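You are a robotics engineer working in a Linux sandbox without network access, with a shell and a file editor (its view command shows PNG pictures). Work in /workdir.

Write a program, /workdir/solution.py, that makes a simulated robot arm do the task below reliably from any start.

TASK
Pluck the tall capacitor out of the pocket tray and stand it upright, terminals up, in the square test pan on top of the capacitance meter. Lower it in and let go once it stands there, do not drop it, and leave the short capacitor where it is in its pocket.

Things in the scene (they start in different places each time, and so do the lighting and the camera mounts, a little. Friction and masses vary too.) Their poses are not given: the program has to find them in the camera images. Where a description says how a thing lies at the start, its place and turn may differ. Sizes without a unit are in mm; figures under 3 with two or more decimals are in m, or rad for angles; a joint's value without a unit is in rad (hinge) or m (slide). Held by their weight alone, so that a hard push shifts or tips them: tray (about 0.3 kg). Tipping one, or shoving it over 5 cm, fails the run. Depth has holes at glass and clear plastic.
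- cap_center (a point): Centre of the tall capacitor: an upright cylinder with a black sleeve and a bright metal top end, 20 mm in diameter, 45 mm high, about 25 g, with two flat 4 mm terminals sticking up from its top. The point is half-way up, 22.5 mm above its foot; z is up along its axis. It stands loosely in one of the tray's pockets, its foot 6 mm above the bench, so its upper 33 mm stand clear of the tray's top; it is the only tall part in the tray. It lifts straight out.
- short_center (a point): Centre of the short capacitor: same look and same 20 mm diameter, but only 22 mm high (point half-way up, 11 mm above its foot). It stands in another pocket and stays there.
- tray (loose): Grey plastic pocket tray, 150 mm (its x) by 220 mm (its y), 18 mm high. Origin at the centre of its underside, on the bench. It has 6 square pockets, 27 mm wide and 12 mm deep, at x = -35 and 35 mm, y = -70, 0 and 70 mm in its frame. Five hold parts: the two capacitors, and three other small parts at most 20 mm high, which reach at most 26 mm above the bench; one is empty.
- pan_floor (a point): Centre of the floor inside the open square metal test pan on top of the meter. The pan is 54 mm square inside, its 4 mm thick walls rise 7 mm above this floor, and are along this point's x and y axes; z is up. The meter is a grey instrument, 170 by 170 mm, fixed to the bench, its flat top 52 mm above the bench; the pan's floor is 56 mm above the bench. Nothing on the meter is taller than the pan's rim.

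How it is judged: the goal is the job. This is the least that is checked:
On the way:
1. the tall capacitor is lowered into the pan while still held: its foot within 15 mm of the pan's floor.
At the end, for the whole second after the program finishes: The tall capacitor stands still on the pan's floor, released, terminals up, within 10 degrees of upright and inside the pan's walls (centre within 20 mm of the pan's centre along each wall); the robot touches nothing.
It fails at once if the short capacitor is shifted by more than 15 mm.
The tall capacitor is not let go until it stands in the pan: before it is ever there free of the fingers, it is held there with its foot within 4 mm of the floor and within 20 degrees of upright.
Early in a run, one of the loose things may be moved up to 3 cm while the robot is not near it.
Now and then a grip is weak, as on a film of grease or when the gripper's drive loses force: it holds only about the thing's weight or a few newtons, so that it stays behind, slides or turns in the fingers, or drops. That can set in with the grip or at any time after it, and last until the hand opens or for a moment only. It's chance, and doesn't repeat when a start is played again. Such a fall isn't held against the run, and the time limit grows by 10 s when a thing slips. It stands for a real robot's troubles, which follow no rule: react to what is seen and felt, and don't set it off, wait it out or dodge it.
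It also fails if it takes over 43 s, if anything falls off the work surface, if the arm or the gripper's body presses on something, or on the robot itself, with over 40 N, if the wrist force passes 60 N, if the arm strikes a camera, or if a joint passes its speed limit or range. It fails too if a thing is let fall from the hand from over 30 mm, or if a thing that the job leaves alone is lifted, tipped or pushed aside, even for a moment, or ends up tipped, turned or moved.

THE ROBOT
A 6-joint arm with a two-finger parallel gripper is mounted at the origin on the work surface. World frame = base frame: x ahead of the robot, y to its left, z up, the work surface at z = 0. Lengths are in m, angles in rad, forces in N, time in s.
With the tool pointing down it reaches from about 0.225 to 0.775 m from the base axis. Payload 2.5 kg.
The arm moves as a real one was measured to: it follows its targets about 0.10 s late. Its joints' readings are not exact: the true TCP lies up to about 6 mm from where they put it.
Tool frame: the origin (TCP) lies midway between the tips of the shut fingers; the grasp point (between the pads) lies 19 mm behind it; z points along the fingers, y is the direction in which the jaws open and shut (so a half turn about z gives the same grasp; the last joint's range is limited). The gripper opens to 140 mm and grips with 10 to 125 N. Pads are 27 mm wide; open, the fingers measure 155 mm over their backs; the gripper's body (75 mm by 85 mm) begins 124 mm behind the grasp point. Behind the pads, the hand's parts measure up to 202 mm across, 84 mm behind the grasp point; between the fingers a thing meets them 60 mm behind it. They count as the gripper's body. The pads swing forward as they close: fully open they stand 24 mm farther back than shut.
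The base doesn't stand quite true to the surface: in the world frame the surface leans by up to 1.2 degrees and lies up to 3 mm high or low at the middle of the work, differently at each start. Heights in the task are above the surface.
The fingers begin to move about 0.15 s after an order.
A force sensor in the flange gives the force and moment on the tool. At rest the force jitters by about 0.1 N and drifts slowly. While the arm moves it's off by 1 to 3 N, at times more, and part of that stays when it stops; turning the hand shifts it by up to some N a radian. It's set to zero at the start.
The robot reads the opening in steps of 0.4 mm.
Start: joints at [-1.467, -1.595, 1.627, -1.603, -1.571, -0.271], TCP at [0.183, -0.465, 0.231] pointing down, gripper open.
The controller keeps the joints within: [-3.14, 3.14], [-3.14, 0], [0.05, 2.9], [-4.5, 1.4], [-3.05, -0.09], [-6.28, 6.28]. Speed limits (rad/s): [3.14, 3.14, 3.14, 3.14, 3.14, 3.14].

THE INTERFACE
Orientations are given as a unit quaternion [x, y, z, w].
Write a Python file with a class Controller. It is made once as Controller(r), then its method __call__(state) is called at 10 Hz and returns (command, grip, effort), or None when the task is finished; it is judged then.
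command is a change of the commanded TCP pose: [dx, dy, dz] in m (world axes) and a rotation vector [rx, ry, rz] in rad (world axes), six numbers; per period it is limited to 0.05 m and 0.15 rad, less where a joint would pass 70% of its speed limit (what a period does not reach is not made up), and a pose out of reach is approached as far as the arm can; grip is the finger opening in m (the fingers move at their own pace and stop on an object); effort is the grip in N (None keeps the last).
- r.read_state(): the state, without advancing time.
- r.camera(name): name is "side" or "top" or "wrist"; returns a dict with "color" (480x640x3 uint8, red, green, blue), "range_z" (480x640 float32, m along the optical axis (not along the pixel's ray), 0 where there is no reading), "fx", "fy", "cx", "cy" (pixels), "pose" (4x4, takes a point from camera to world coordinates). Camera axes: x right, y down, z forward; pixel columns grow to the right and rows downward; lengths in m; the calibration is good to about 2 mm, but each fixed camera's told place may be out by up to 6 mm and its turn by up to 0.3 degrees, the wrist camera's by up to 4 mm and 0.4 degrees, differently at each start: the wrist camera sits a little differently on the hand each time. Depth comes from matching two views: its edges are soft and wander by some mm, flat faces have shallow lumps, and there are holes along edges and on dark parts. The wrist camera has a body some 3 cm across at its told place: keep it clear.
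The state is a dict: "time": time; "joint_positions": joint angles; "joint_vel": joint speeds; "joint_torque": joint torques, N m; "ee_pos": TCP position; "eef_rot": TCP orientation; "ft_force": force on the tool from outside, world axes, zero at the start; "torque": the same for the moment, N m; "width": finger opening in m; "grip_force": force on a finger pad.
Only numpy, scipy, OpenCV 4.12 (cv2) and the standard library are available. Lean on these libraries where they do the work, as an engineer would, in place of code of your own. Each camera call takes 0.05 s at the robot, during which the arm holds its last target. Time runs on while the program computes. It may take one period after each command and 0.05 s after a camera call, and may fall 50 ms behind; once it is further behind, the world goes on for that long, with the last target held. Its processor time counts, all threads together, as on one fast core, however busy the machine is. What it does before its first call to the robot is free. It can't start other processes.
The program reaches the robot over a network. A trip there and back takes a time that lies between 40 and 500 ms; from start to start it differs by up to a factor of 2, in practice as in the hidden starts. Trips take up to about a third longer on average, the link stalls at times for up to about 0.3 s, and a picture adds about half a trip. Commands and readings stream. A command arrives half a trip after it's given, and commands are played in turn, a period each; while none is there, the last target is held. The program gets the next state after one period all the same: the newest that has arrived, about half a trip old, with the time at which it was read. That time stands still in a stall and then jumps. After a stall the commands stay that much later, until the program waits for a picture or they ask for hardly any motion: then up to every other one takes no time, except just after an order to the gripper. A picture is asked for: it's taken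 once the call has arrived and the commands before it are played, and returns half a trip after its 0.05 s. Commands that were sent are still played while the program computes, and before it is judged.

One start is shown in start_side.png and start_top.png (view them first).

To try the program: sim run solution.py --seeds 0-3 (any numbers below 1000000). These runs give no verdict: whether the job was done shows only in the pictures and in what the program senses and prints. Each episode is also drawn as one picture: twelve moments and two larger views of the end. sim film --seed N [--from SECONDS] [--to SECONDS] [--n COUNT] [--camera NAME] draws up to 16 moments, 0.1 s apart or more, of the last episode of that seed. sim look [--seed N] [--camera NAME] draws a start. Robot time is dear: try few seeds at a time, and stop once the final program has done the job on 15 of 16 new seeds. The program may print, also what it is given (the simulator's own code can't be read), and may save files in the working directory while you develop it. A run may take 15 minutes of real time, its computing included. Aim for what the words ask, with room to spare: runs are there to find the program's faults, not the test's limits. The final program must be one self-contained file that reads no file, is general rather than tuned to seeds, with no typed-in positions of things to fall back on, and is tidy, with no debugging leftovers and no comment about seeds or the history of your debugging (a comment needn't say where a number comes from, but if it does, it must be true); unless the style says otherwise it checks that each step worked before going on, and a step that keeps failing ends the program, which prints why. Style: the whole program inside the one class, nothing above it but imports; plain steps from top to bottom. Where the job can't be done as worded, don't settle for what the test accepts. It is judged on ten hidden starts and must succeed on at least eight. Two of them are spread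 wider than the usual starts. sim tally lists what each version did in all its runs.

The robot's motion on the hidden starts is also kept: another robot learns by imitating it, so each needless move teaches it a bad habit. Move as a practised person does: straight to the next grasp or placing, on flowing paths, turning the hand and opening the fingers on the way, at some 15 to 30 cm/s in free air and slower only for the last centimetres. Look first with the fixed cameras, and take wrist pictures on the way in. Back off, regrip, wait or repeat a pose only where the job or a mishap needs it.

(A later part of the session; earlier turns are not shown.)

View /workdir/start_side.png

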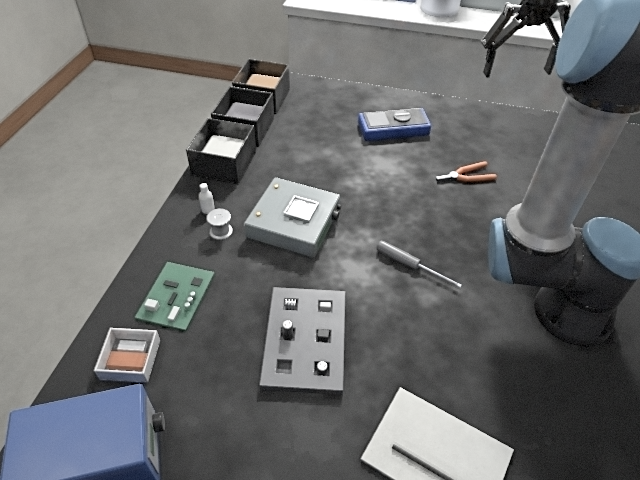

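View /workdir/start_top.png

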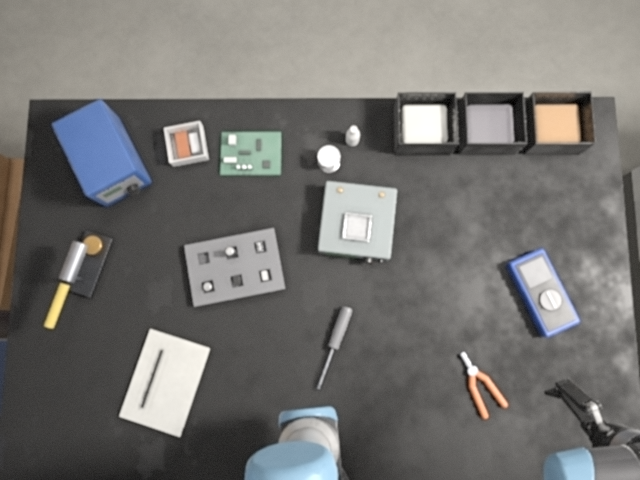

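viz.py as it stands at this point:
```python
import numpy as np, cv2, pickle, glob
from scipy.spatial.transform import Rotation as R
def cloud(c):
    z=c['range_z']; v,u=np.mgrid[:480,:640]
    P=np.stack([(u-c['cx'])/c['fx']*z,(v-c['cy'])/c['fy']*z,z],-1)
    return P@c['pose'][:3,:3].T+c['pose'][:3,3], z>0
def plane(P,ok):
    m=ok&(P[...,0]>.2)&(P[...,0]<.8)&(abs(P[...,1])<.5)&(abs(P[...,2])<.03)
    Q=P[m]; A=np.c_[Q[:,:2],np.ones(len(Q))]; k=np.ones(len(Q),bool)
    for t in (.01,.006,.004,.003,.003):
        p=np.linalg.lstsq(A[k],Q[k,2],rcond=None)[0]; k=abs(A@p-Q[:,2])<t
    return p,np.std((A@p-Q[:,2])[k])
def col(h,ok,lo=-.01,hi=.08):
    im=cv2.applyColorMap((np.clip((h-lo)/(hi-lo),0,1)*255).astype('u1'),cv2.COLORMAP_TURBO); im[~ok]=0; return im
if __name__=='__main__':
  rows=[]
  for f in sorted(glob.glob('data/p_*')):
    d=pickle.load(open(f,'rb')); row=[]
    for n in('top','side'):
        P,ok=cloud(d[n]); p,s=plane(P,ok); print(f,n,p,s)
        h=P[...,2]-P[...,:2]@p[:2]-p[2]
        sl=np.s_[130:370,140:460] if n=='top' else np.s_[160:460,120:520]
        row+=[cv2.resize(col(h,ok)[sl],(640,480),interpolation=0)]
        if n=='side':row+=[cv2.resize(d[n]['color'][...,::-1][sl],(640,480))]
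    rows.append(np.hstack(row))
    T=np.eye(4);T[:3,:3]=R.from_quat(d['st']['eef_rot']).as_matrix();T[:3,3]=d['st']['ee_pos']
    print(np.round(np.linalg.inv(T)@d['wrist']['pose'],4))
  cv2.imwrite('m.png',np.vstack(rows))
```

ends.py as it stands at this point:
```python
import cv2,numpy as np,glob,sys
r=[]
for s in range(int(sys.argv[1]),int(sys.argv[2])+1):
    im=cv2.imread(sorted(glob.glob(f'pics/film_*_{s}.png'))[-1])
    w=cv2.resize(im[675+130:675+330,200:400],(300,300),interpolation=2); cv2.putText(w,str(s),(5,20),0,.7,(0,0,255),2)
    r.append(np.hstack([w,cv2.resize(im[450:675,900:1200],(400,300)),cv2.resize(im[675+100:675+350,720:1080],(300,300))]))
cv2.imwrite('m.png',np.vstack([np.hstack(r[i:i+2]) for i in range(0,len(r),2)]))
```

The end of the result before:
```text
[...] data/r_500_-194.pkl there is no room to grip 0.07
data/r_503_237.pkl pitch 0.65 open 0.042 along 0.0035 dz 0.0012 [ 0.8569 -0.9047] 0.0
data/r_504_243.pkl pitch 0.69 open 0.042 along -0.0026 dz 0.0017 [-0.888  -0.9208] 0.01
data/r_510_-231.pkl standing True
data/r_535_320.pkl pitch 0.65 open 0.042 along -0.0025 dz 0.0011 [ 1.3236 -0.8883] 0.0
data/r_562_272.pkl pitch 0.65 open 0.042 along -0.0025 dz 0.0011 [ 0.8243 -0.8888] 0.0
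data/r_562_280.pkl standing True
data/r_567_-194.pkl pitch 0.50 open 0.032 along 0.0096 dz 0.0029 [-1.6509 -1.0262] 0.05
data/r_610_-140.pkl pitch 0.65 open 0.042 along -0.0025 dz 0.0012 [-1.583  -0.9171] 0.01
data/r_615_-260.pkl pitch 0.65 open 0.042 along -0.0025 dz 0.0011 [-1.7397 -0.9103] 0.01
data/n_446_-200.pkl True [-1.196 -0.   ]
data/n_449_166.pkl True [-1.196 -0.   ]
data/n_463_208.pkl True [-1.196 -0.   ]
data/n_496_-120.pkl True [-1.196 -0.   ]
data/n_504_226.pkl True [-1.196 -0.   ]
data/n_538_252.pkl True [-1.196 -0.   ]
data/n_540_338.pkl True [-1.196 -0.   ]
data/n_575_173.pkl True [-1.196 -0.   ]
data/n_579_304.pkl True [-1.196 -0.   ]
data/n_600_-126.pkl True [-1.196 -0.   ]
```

```bash
cd /workdir; cat solution.py log_tail.py drop_tail.py > dev.py; sim run dev.py --seeds 21-21; sim run dev.py --seeds 25-26
```

```text
seed 21: ran (20.14 s, 0.16 s of it while the program computed)
  peaks (forces smoothed over 0.04 s; joint_speed as a share of its limit): {'wrist_N': 5.58, 'joint_speed': 0.49}
  printed:
    grip 3.6417 [0.5522 0.0305 0.0246] [0. 0. 1.] 0.028 [ 0.561  0.037  0.132 -1.196  0.   ] 0.056
    At 6.5 s: the capacitor slipped out of the fingers
    terminals True [-0.0422  0.1715] 0.0087
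    grip 10.425 [ 0.5248 -0.0225  0.0071] [-0.97 -0.23  0.01] 0.0087 [ 0.5   -0.029  0.068 -2.922  0.5  ] 0.032
    pan [-0.003 -0.003]
    held [-0.007   0.      0.0071] [-0.0088 -0.      0.0067] [ 0.87 -0.01 -0.49] [ 0.87  0.   -0.49]
    touch True 0.0194 0.0009
    release 17.4417 [ 0.564 -0.195  0.087 -1.509 -1.06 ] [ 0.9 -2.8  6.1]
    terminals True [0.0004 0.003 ] 0.0836
    Done: the capacitor stands in the pan.
    saved r_564_-197
seed 21 drawn, picture: /workdir/pics/film_43_21.png
1 run
seed 25: ran (9.96 s, 0.16 s of it while the program computed)
  peaks (forces smoothed over 0.04 s; joint_speed as a share of its limit): {'wrist_N': 2.82, 'joint_speed': 0.27}
  printed:
    grip 3.9083 [0.4273 0.2487 0.024 ] [0. 0. 1.] 0.0283 [ 0.424  0.249  0.128 -1.196  0.   ] 0.056
    At 7.0 s: the capacitor slipped out of the fingers
    Stopped: there is no room to grip the fallen capacitor
    saved r_404_-168
seed 26: ran (26.52 s, 0.21 s of it while the program computed)
  peaks (forces smoothed over 0.04 s; joint_speed as a share of its limit): {'wrist_N': 7.19, 'joint_speed': 0.43}
  printed:
    grip 3.7667 [0.5609 0.1068 0.0208] [0. 0. 1.] 0.0286 [ 0.555  0.106  0.128 -1.196  0.   ] 0.056
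    At 7.8 s: the capacitor slipped out of the fingers
    terminals True [-0.1359  0.0066] 0.0099
    grip 11.5667 [ 0.4611 -0.1824  0.0059] [-1.   -0.06  0.02] 0.0099 [ 0.447 -0.184  0.063 -3.065  0.65 ] 0.042
    At 14.0 s: the capacitor slipped out of the fingers
    terminals True [-0.1358  0.0063] 0.0098
    grip 16.475 [ 0.4612 -0.1827  0.0054] [-1.   -0.04  0.02] 0.0098 [ 0.449 -0.184  0.062 -3.072  0.5  ] 0.042
    pan [0.0075 0.0015]
    held [ 0.0019 -0.     -0.0017] [-0.0005  0.     -0.0007] [ 0.87  0.03 -0.5 ] [ 0.88  0.   -0.48]
    touch True 0.0174 -0.0004
    release 23.8333 [ 0.604 -0.187  0.074 -4.486 -1.05 ] [-1.3  1.4  4.2]
    terminals True [ 0.0017 -0.0038] 0.0777
    Done: the capacitor stands in the pan.
    saved r_604_-188
seed 25 drawn, picture: /workdir/pics/film_45_25.png
seed 26 drawn, picture: /workdir/pics/film_45_26.png
2 run
```

```bash
cd /workdir; python3 - <<'E'
from viz import *
log,pics=pickle.load(open('data/r_404_-168.pkl','rb')); a=pics[3][1]['color'][...,::-1]
log,pics=pickle.load(open('data/r_604_-188.pkl','rb')); b=pics[-1][1]['color'][...,::-1]
for st,p,o in log:
    if o is not None and (12.6<st['time']<14.1): print(f"{st['time']:.2f}",st['ee_pos'].round(4),st['ft_force'].round(1),round(st['width'],4),round(st['grip_force'],1),o[1])
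log,pics=pickle.load(open('data/r_564_-197.pkl','rb')); c=pics[-1][1]['color'][...,::-1]
cv2.imwrite('m.png',np.hstack([a,b,c]))
E
```

View /workdir/m.png

```text
12.68 [ 0.459  -0.1826  0.0208] [ 0.6 -0.6  0.9] 0.042 0.0 0.0
12.78 [ 0.4608 -0.1824  0.0155] [ 0.7 -0.2  1.4] 0.042 0.0 0.0
12.88 [ 0.4625 -0.1822  0.0102] [ 0.5 -0.5  0.1] 0.042 0.0 0.0
12.97 [ 0.4633 -0.1821  0.0076] [ 0.8 -0.3  0.3] 0.042 0.0 0.0
13.08 [ 0.4636 -0.1821  0.007 ] [ 0.8 -0.5  0.4] 0.0359 0.0 0.0
13.18 [ 0.4636 -0.1822  0.0071] [ 0.2 -0.1  1.7] 0.0185 17.9 0.0
13.28 [ 0.4636 -0.1822  0.0071] [ 0.1 -0.1  1.7] 0.0185 17.8 0.0
13.38 [ 0.4636 -0.1822  0.0071] [ 0.5 -0.1  1.2] 0.0185 17.8 0.0
13.47 [ 0.4636 -0.1822  0.007 ] [ 0.8 -0.2  0.5] 0.0197 1.3 0.0
13.58 [ 0.4636 -0.1821  0.0074] [0.8 0.1 0.2] 0.02 1.2 0.0
13.66 [ 0.4635 -0.1821  0.0092] [ 0.6 -0.8 -0.8] 0.02 1.0 0.0
13.78 [ 0.4636 -0.1821  0.015 ] [ 0.8 -0.3 -0.8] 0.0197 0.5 0.0
13.87 [ 0.4636 -0.1822  0.0212] [ 1.  -0.5  0.2] 0.0125 1.2 0.0
13.97 [ 0.4634 -0.1823  0.0327] [ 0.4 -0.2 -2.2] 0.0 0.0 0.042
14.07 [ 0.4634 -0.1825  0.0481] [-0.8 -0.9 -0.6] 0.0 0.0 0.042
```

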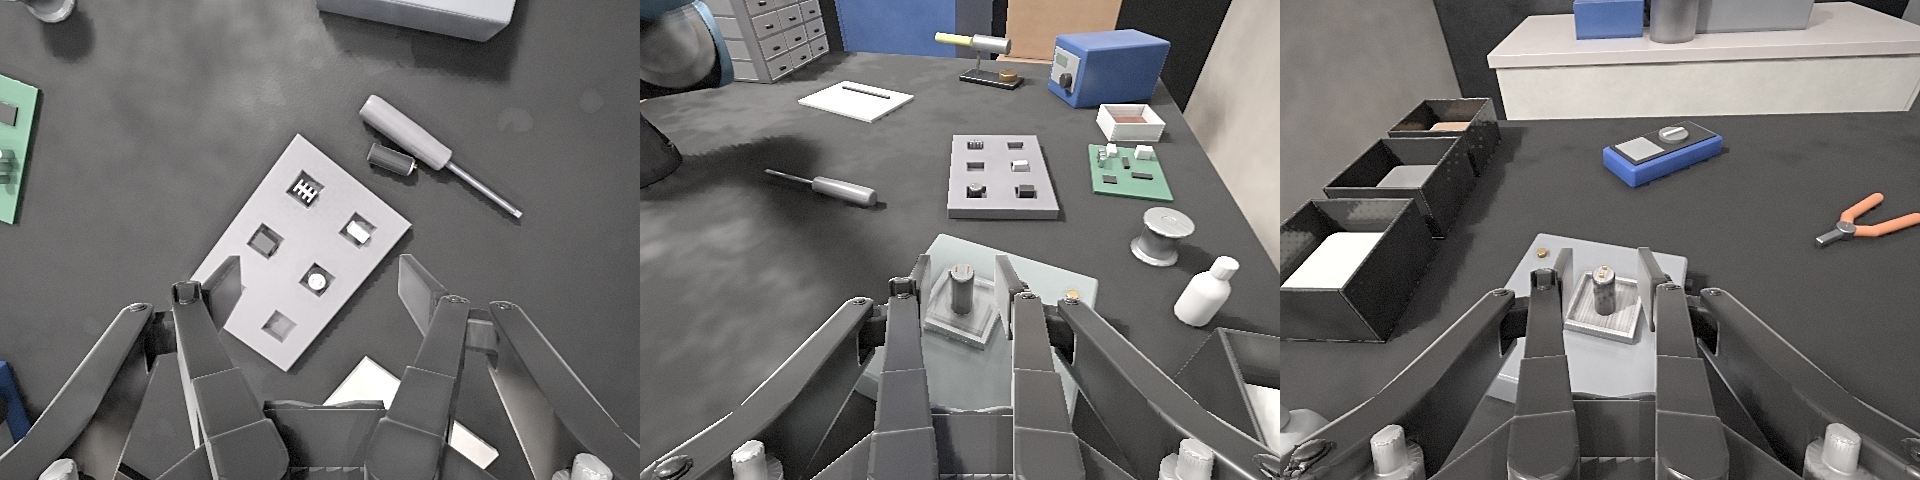

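```bash
cd /workdir; sim run solution.py --seeds 200-207 | grep -v drawn
```

```text
seed 200: ran (11.47 s, 0.05 s of it while the program computed)
  peaks (forces smoothed over 0.04 s; joint_speed as a share of its limit): {'wrist_N': 2.69, 'joint_speed': 0.22}
  printed:
    Done: the capacitor stands in the pan.
seed 201: ran (11.91 s, 0.07 s of it while the program computed)
  peaks (forces smoothed over 0.04 s; joint_speed as a share of its limit): {'wrist_N': 2.83, 'joint_speed': 0.24}
  printed:
    Done: the capacitor stands in the pan.
seed 202: ran (12.25 s, 0.06 s of it while the program computed)
  peaks (forces smoothed over 0.04 s; joint_speed as a share of its limit): {'wrist_N': 10.53, 'joint_speed': 0.21}
  printed:
    Done: the capacitor stands in the pan.
seed 203: ran (12.09 s, 0.07 s of it while the program computed)
  peaks (forces smoothed over 0.04 s; joint_speed as a share of its limit): {'wrist_N': 9.3, 'joint_speed': 0.24}
  printed:
    Done: the capacitor stands in the pan.
seed 204: ran (12.02 s)
  peaks (forces smoothed over 0.04 s; joint_speed as a share of its limit): {'wrist_N': 5.17, 'joint_speed': 0.2}
  printed:
    Done: the capacitor stands in the pan.
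seed 205: ran (12.71 s, 0.07 s of it while the program computed)
  peaks (forces smoothed over 0.04 s; joint_speed as a share of its limit): {'wrist_N': 10.0, 'joint_speed': 0.21}
  printed:
    Done: the capacitor stands in the pan.
seed 206: ran (11.82 s, 0.07 s of it while the program computed)
  peaks (forces smoothed over 0.04 s; joint_speed as a share of its limit): {'wrist_N': 6.47, 'joint_speed': 0.23}
  printed:
    Done: the capacitor stands in the pan.
seed 207: ran (10.94 s, 0.07 s of it while the program computed)
  peaks (forces smoothed over 0.04 s; joint_speed as a share of its limit): {'wrist_N': 5.38, 'joint_speed': 0.21}
  printed:
    Done: the capacitor stands in the pan.
8 run
```

```bash
cd /workdir; sim run solution.py --seeds 208-215 | grep -v drawn; python3 ends.py 200 207; cp m.png m0.png; python3 ends.py 208 215; cp m.png m1.png; sim film --seed 200 --from 7.6 --to 10.6 --n 16 --camera wrist; sim tally
```

View /workdir/m0.png

View /workdir/m1.png

```text
seed 208: ran (14.88 s, 0.06 s of it while the program computed)
  peaks (forces smoothed over 0.04 s; joint_speed as a share of its limit): {'wrist_N': 3.95, 'joint_speed': 0.24}
  printed:
    At 6.0 s: the capacitor slipped out of the fingers
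    Done: the capacitor stands in the pan.
seed 209: ran (10.51 s, 0.06 s of it while the program computed)
  peaks (forces smoothed over 0.04 s; joint_speed as a share of its limit): {'wrist_N': 3.29, 'joint_speed': 0.17}
  printed:
    Done: the capacitor stands in the pan.
seed 210: ran (14.0 s, 0.07 s of it while the program computed)
  peaks (forces smoothed over 0.04 s; joint_speed as a share of its limit): {'wrist_N': 5.36, 'joint_speed': 0.2}
  printed:
    At 4.9 s: the capacitor slipped out of the fingers
    Done: the capacitor stands in the pan.
seed 211: ran (11.67 s, 0.05 s of it while the program computed)
  peaks (forces smoothed over 0.04 s; joint_speed as a share of its limit): {'wrist_N': 3.4, 'joint_speed': 0.23}
  printed:
    Done: the capacitor stands in the pan.
seed 212: ran (10.55 s)
  peaks (forces smoothed over 0.04 s; joint_speed as a share of its limit): {'wrist_N': 5.66, 'joint_speed': 0.18}
  printed:
    Done: the capacitor stands in the pan.
seed 213: ran (10.79 s, 0.05 s of it while the program computed)
  peaks (forces smoothed over 0.04 s; joint_speed as a share of its limit): {'wrist_N': 2.21, 'joint_speed': 0.17}
  printed:
    Done: the capacitor stands in the pan.
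seed 214: ran (15.71 s)
  peaks (forces smoothed over 0.04 s; joint_speed as a share of its limit): {'wrist_N': 9.05, 'joint_speed': 0.2}
  printed:
    At 6.3 s: the capacitor slipped out of the fingers
    Done: the capacitor stands in the pan.
seed 215: ran (10.87 s)
  peaks (forces smoothed over 0.04 s; joint_speed as a share of its limit): {'wrist_N': 5.85, 'joint_speed': 0.22}
  printed:
    Done: the capacitor stands in the pan.
8 run
picture: /workdir/pics/part_1_200.png
version 1, probe.py: 4 runs, on seeds 0-3; peak wrist force 0 N, highest fall 0 mm, largest shift of a thing to be left alone 0 mm
version 2, probe2.py: 2 runs, on seeds 0-1; peak wrist force 19 N, highest fall 0 mm, largest shift of a thing to be left alone 0 mm
version 3, dev.py: 6 runs, on seeds 2-7; peak wrist force 3 N, highest fall 77 mm, largest shift of a thing to be left alone 3 mm
version 4, dev.py: 4 runs, on seeds 4-7; peak wrist force 9 N, highest fall 78 mm, largest shift of a thing to be left alone 0 mm
version 5, dev.py: 4 runs, on seeds 7-10; peak wrist force 7 N, highest fall 68 mm, largest shift of a thing to be left alone 0 mm
version 6, dev.py: 6 runs, on seeds 11-16; peak wrist force 16 N, highest fall 0 mm, largest shift of a thing to be left alone 0 mm
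version 7, dev.py: 4 runs, on seeds 17-20; peak wrist force 6 N, highest fall 0 mm, largest shift of a thing to be left alone 0 mm
version 8, solution.py: 8 runs, on seeds 100-107; peak wrist force 9 N, highest fall 0 mm, largest shift of a thing to be left alone 0 mm
version 9, dev.py: 4 runs, on seeds 21-24; peak wrist force 52 N, highest fall 79 mm, largest shift of a thing to be left alone 0 mm
version 10, dev.py: 3 runs, on seeds 21,25-26; peak wrist force 7 N, highest fall 58 mm, largest shift of a thing to be left alone 0 mm
version 11, solution.py as it stands: 16 runs, on seeds 200-215; peak wrist force 10 N, highest fall 0 mm, largest shift of a thing to be left alone 0 mm
```

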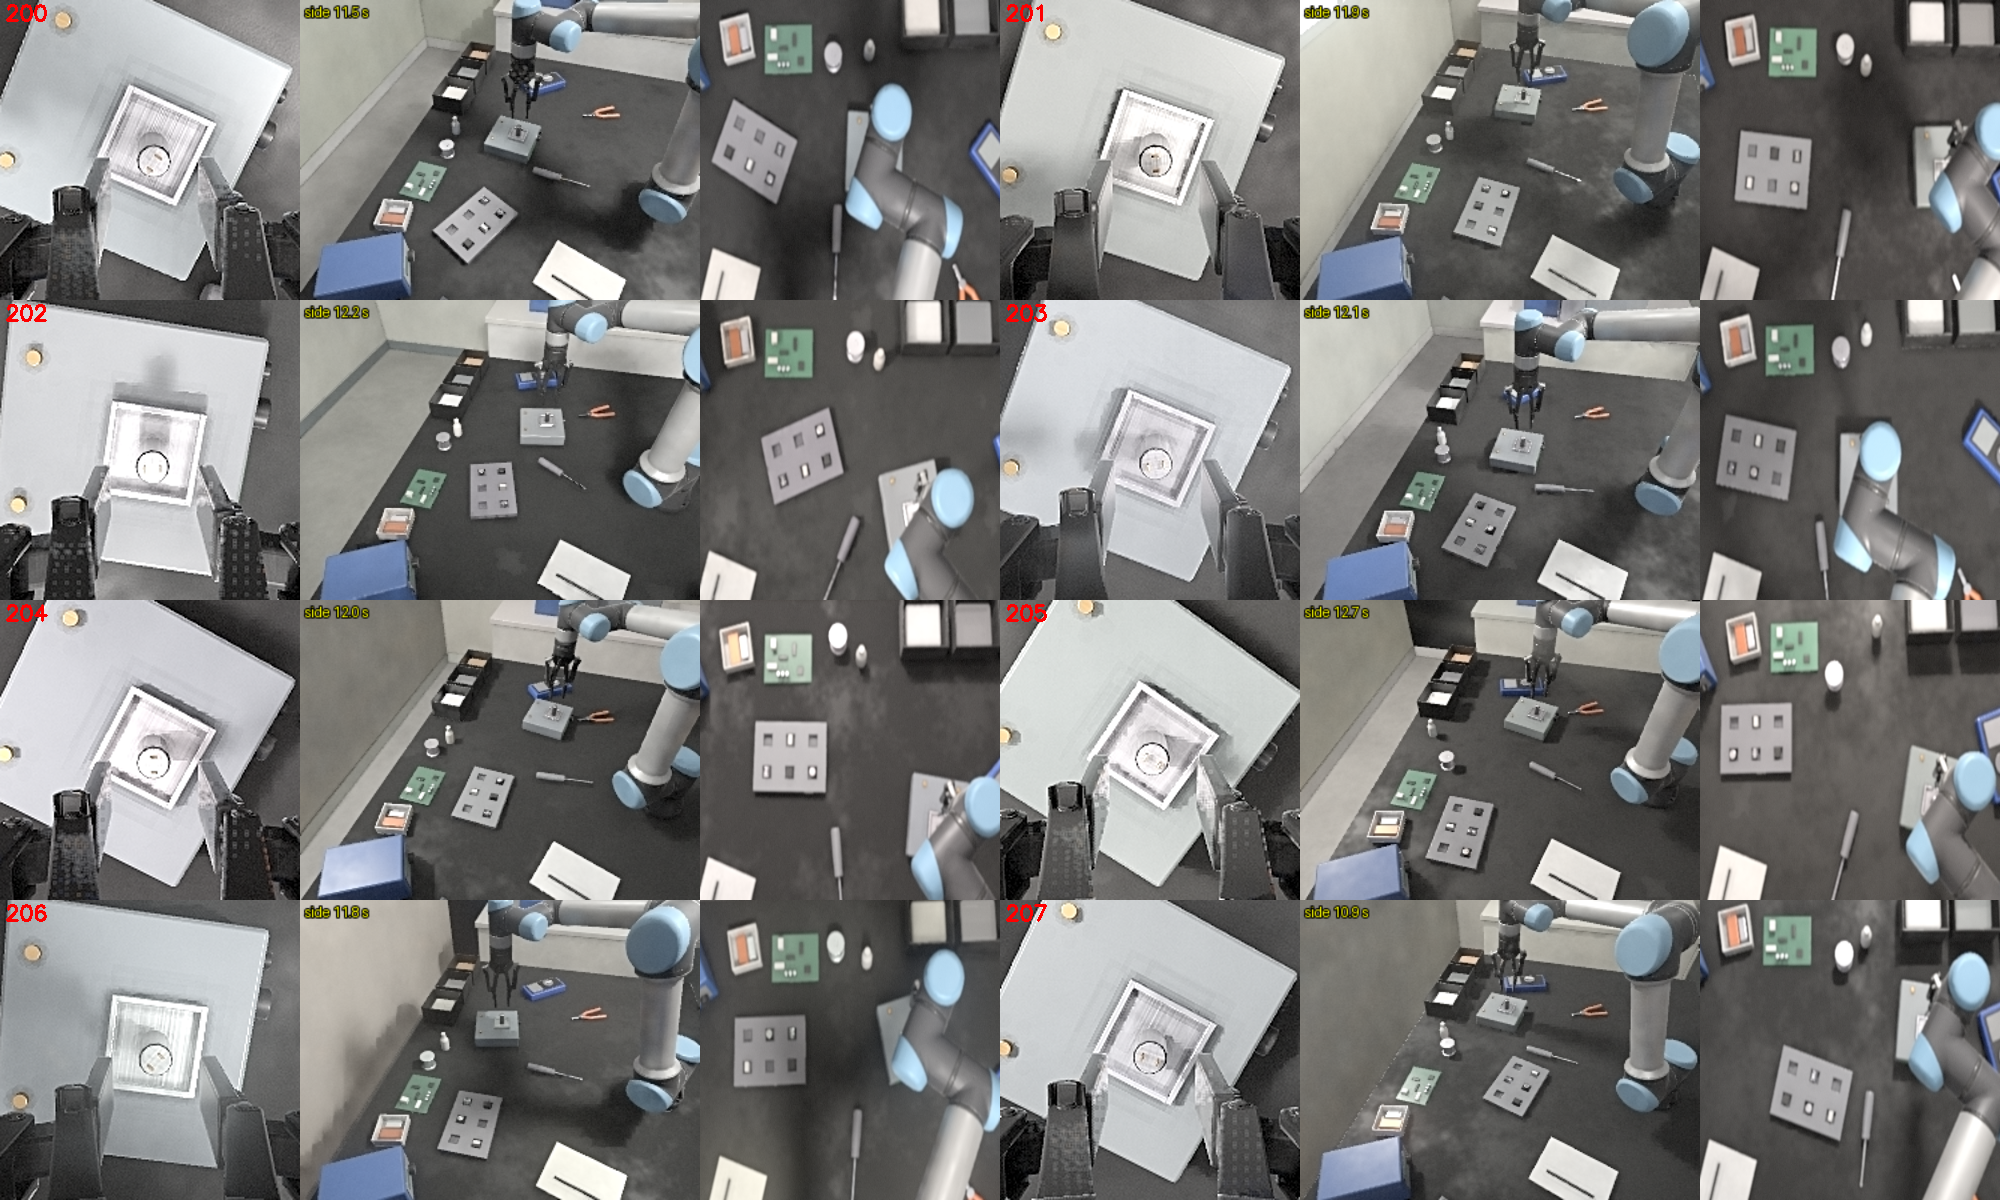

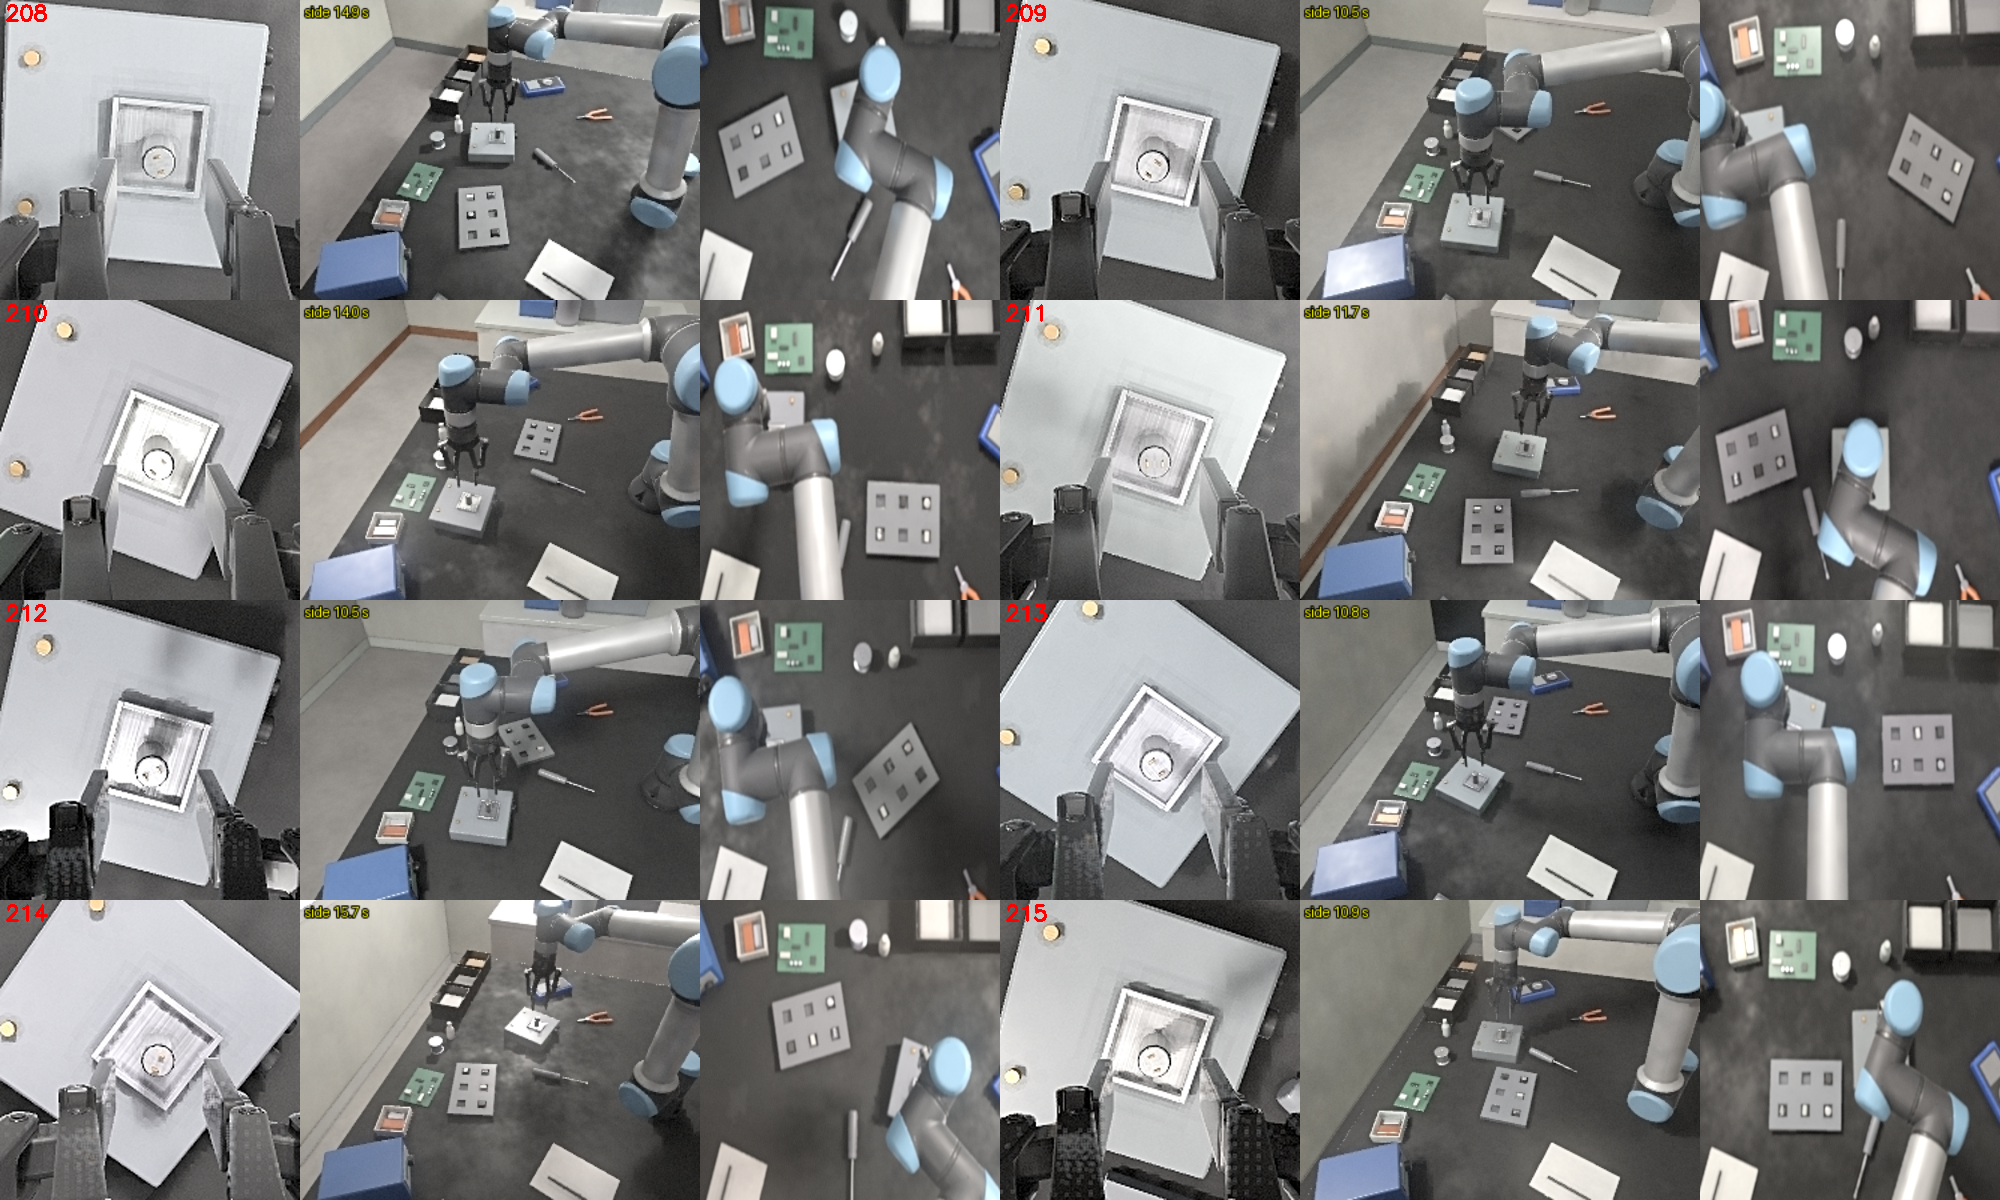

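```bash
cd /workdir; mkdir -p dev; mv t[0-9]*.py *_tail.py probe*.py dev.py dbg.py v1.py viz.py ed.py ends.py m*.png data dev/; rm -rf __pycache__; ls; grep -n "print\|open(" solution.py; sim tally | tail -1
```

```text
dev
pics
solution.py
start_side.png
start_top.png
51:            print("Done: the capacitor stands in the pan.")
53:            print("Stopped:", reason)
75:                print(f"At {self.state['time']:.1f} s:", mishap)
version 11, solution.py as it stands: 16 runs, on seeds 200-215; peak wrist force 10 N, highest fall 0 mm, largest shift of a thing to be left alone 0 mm
```

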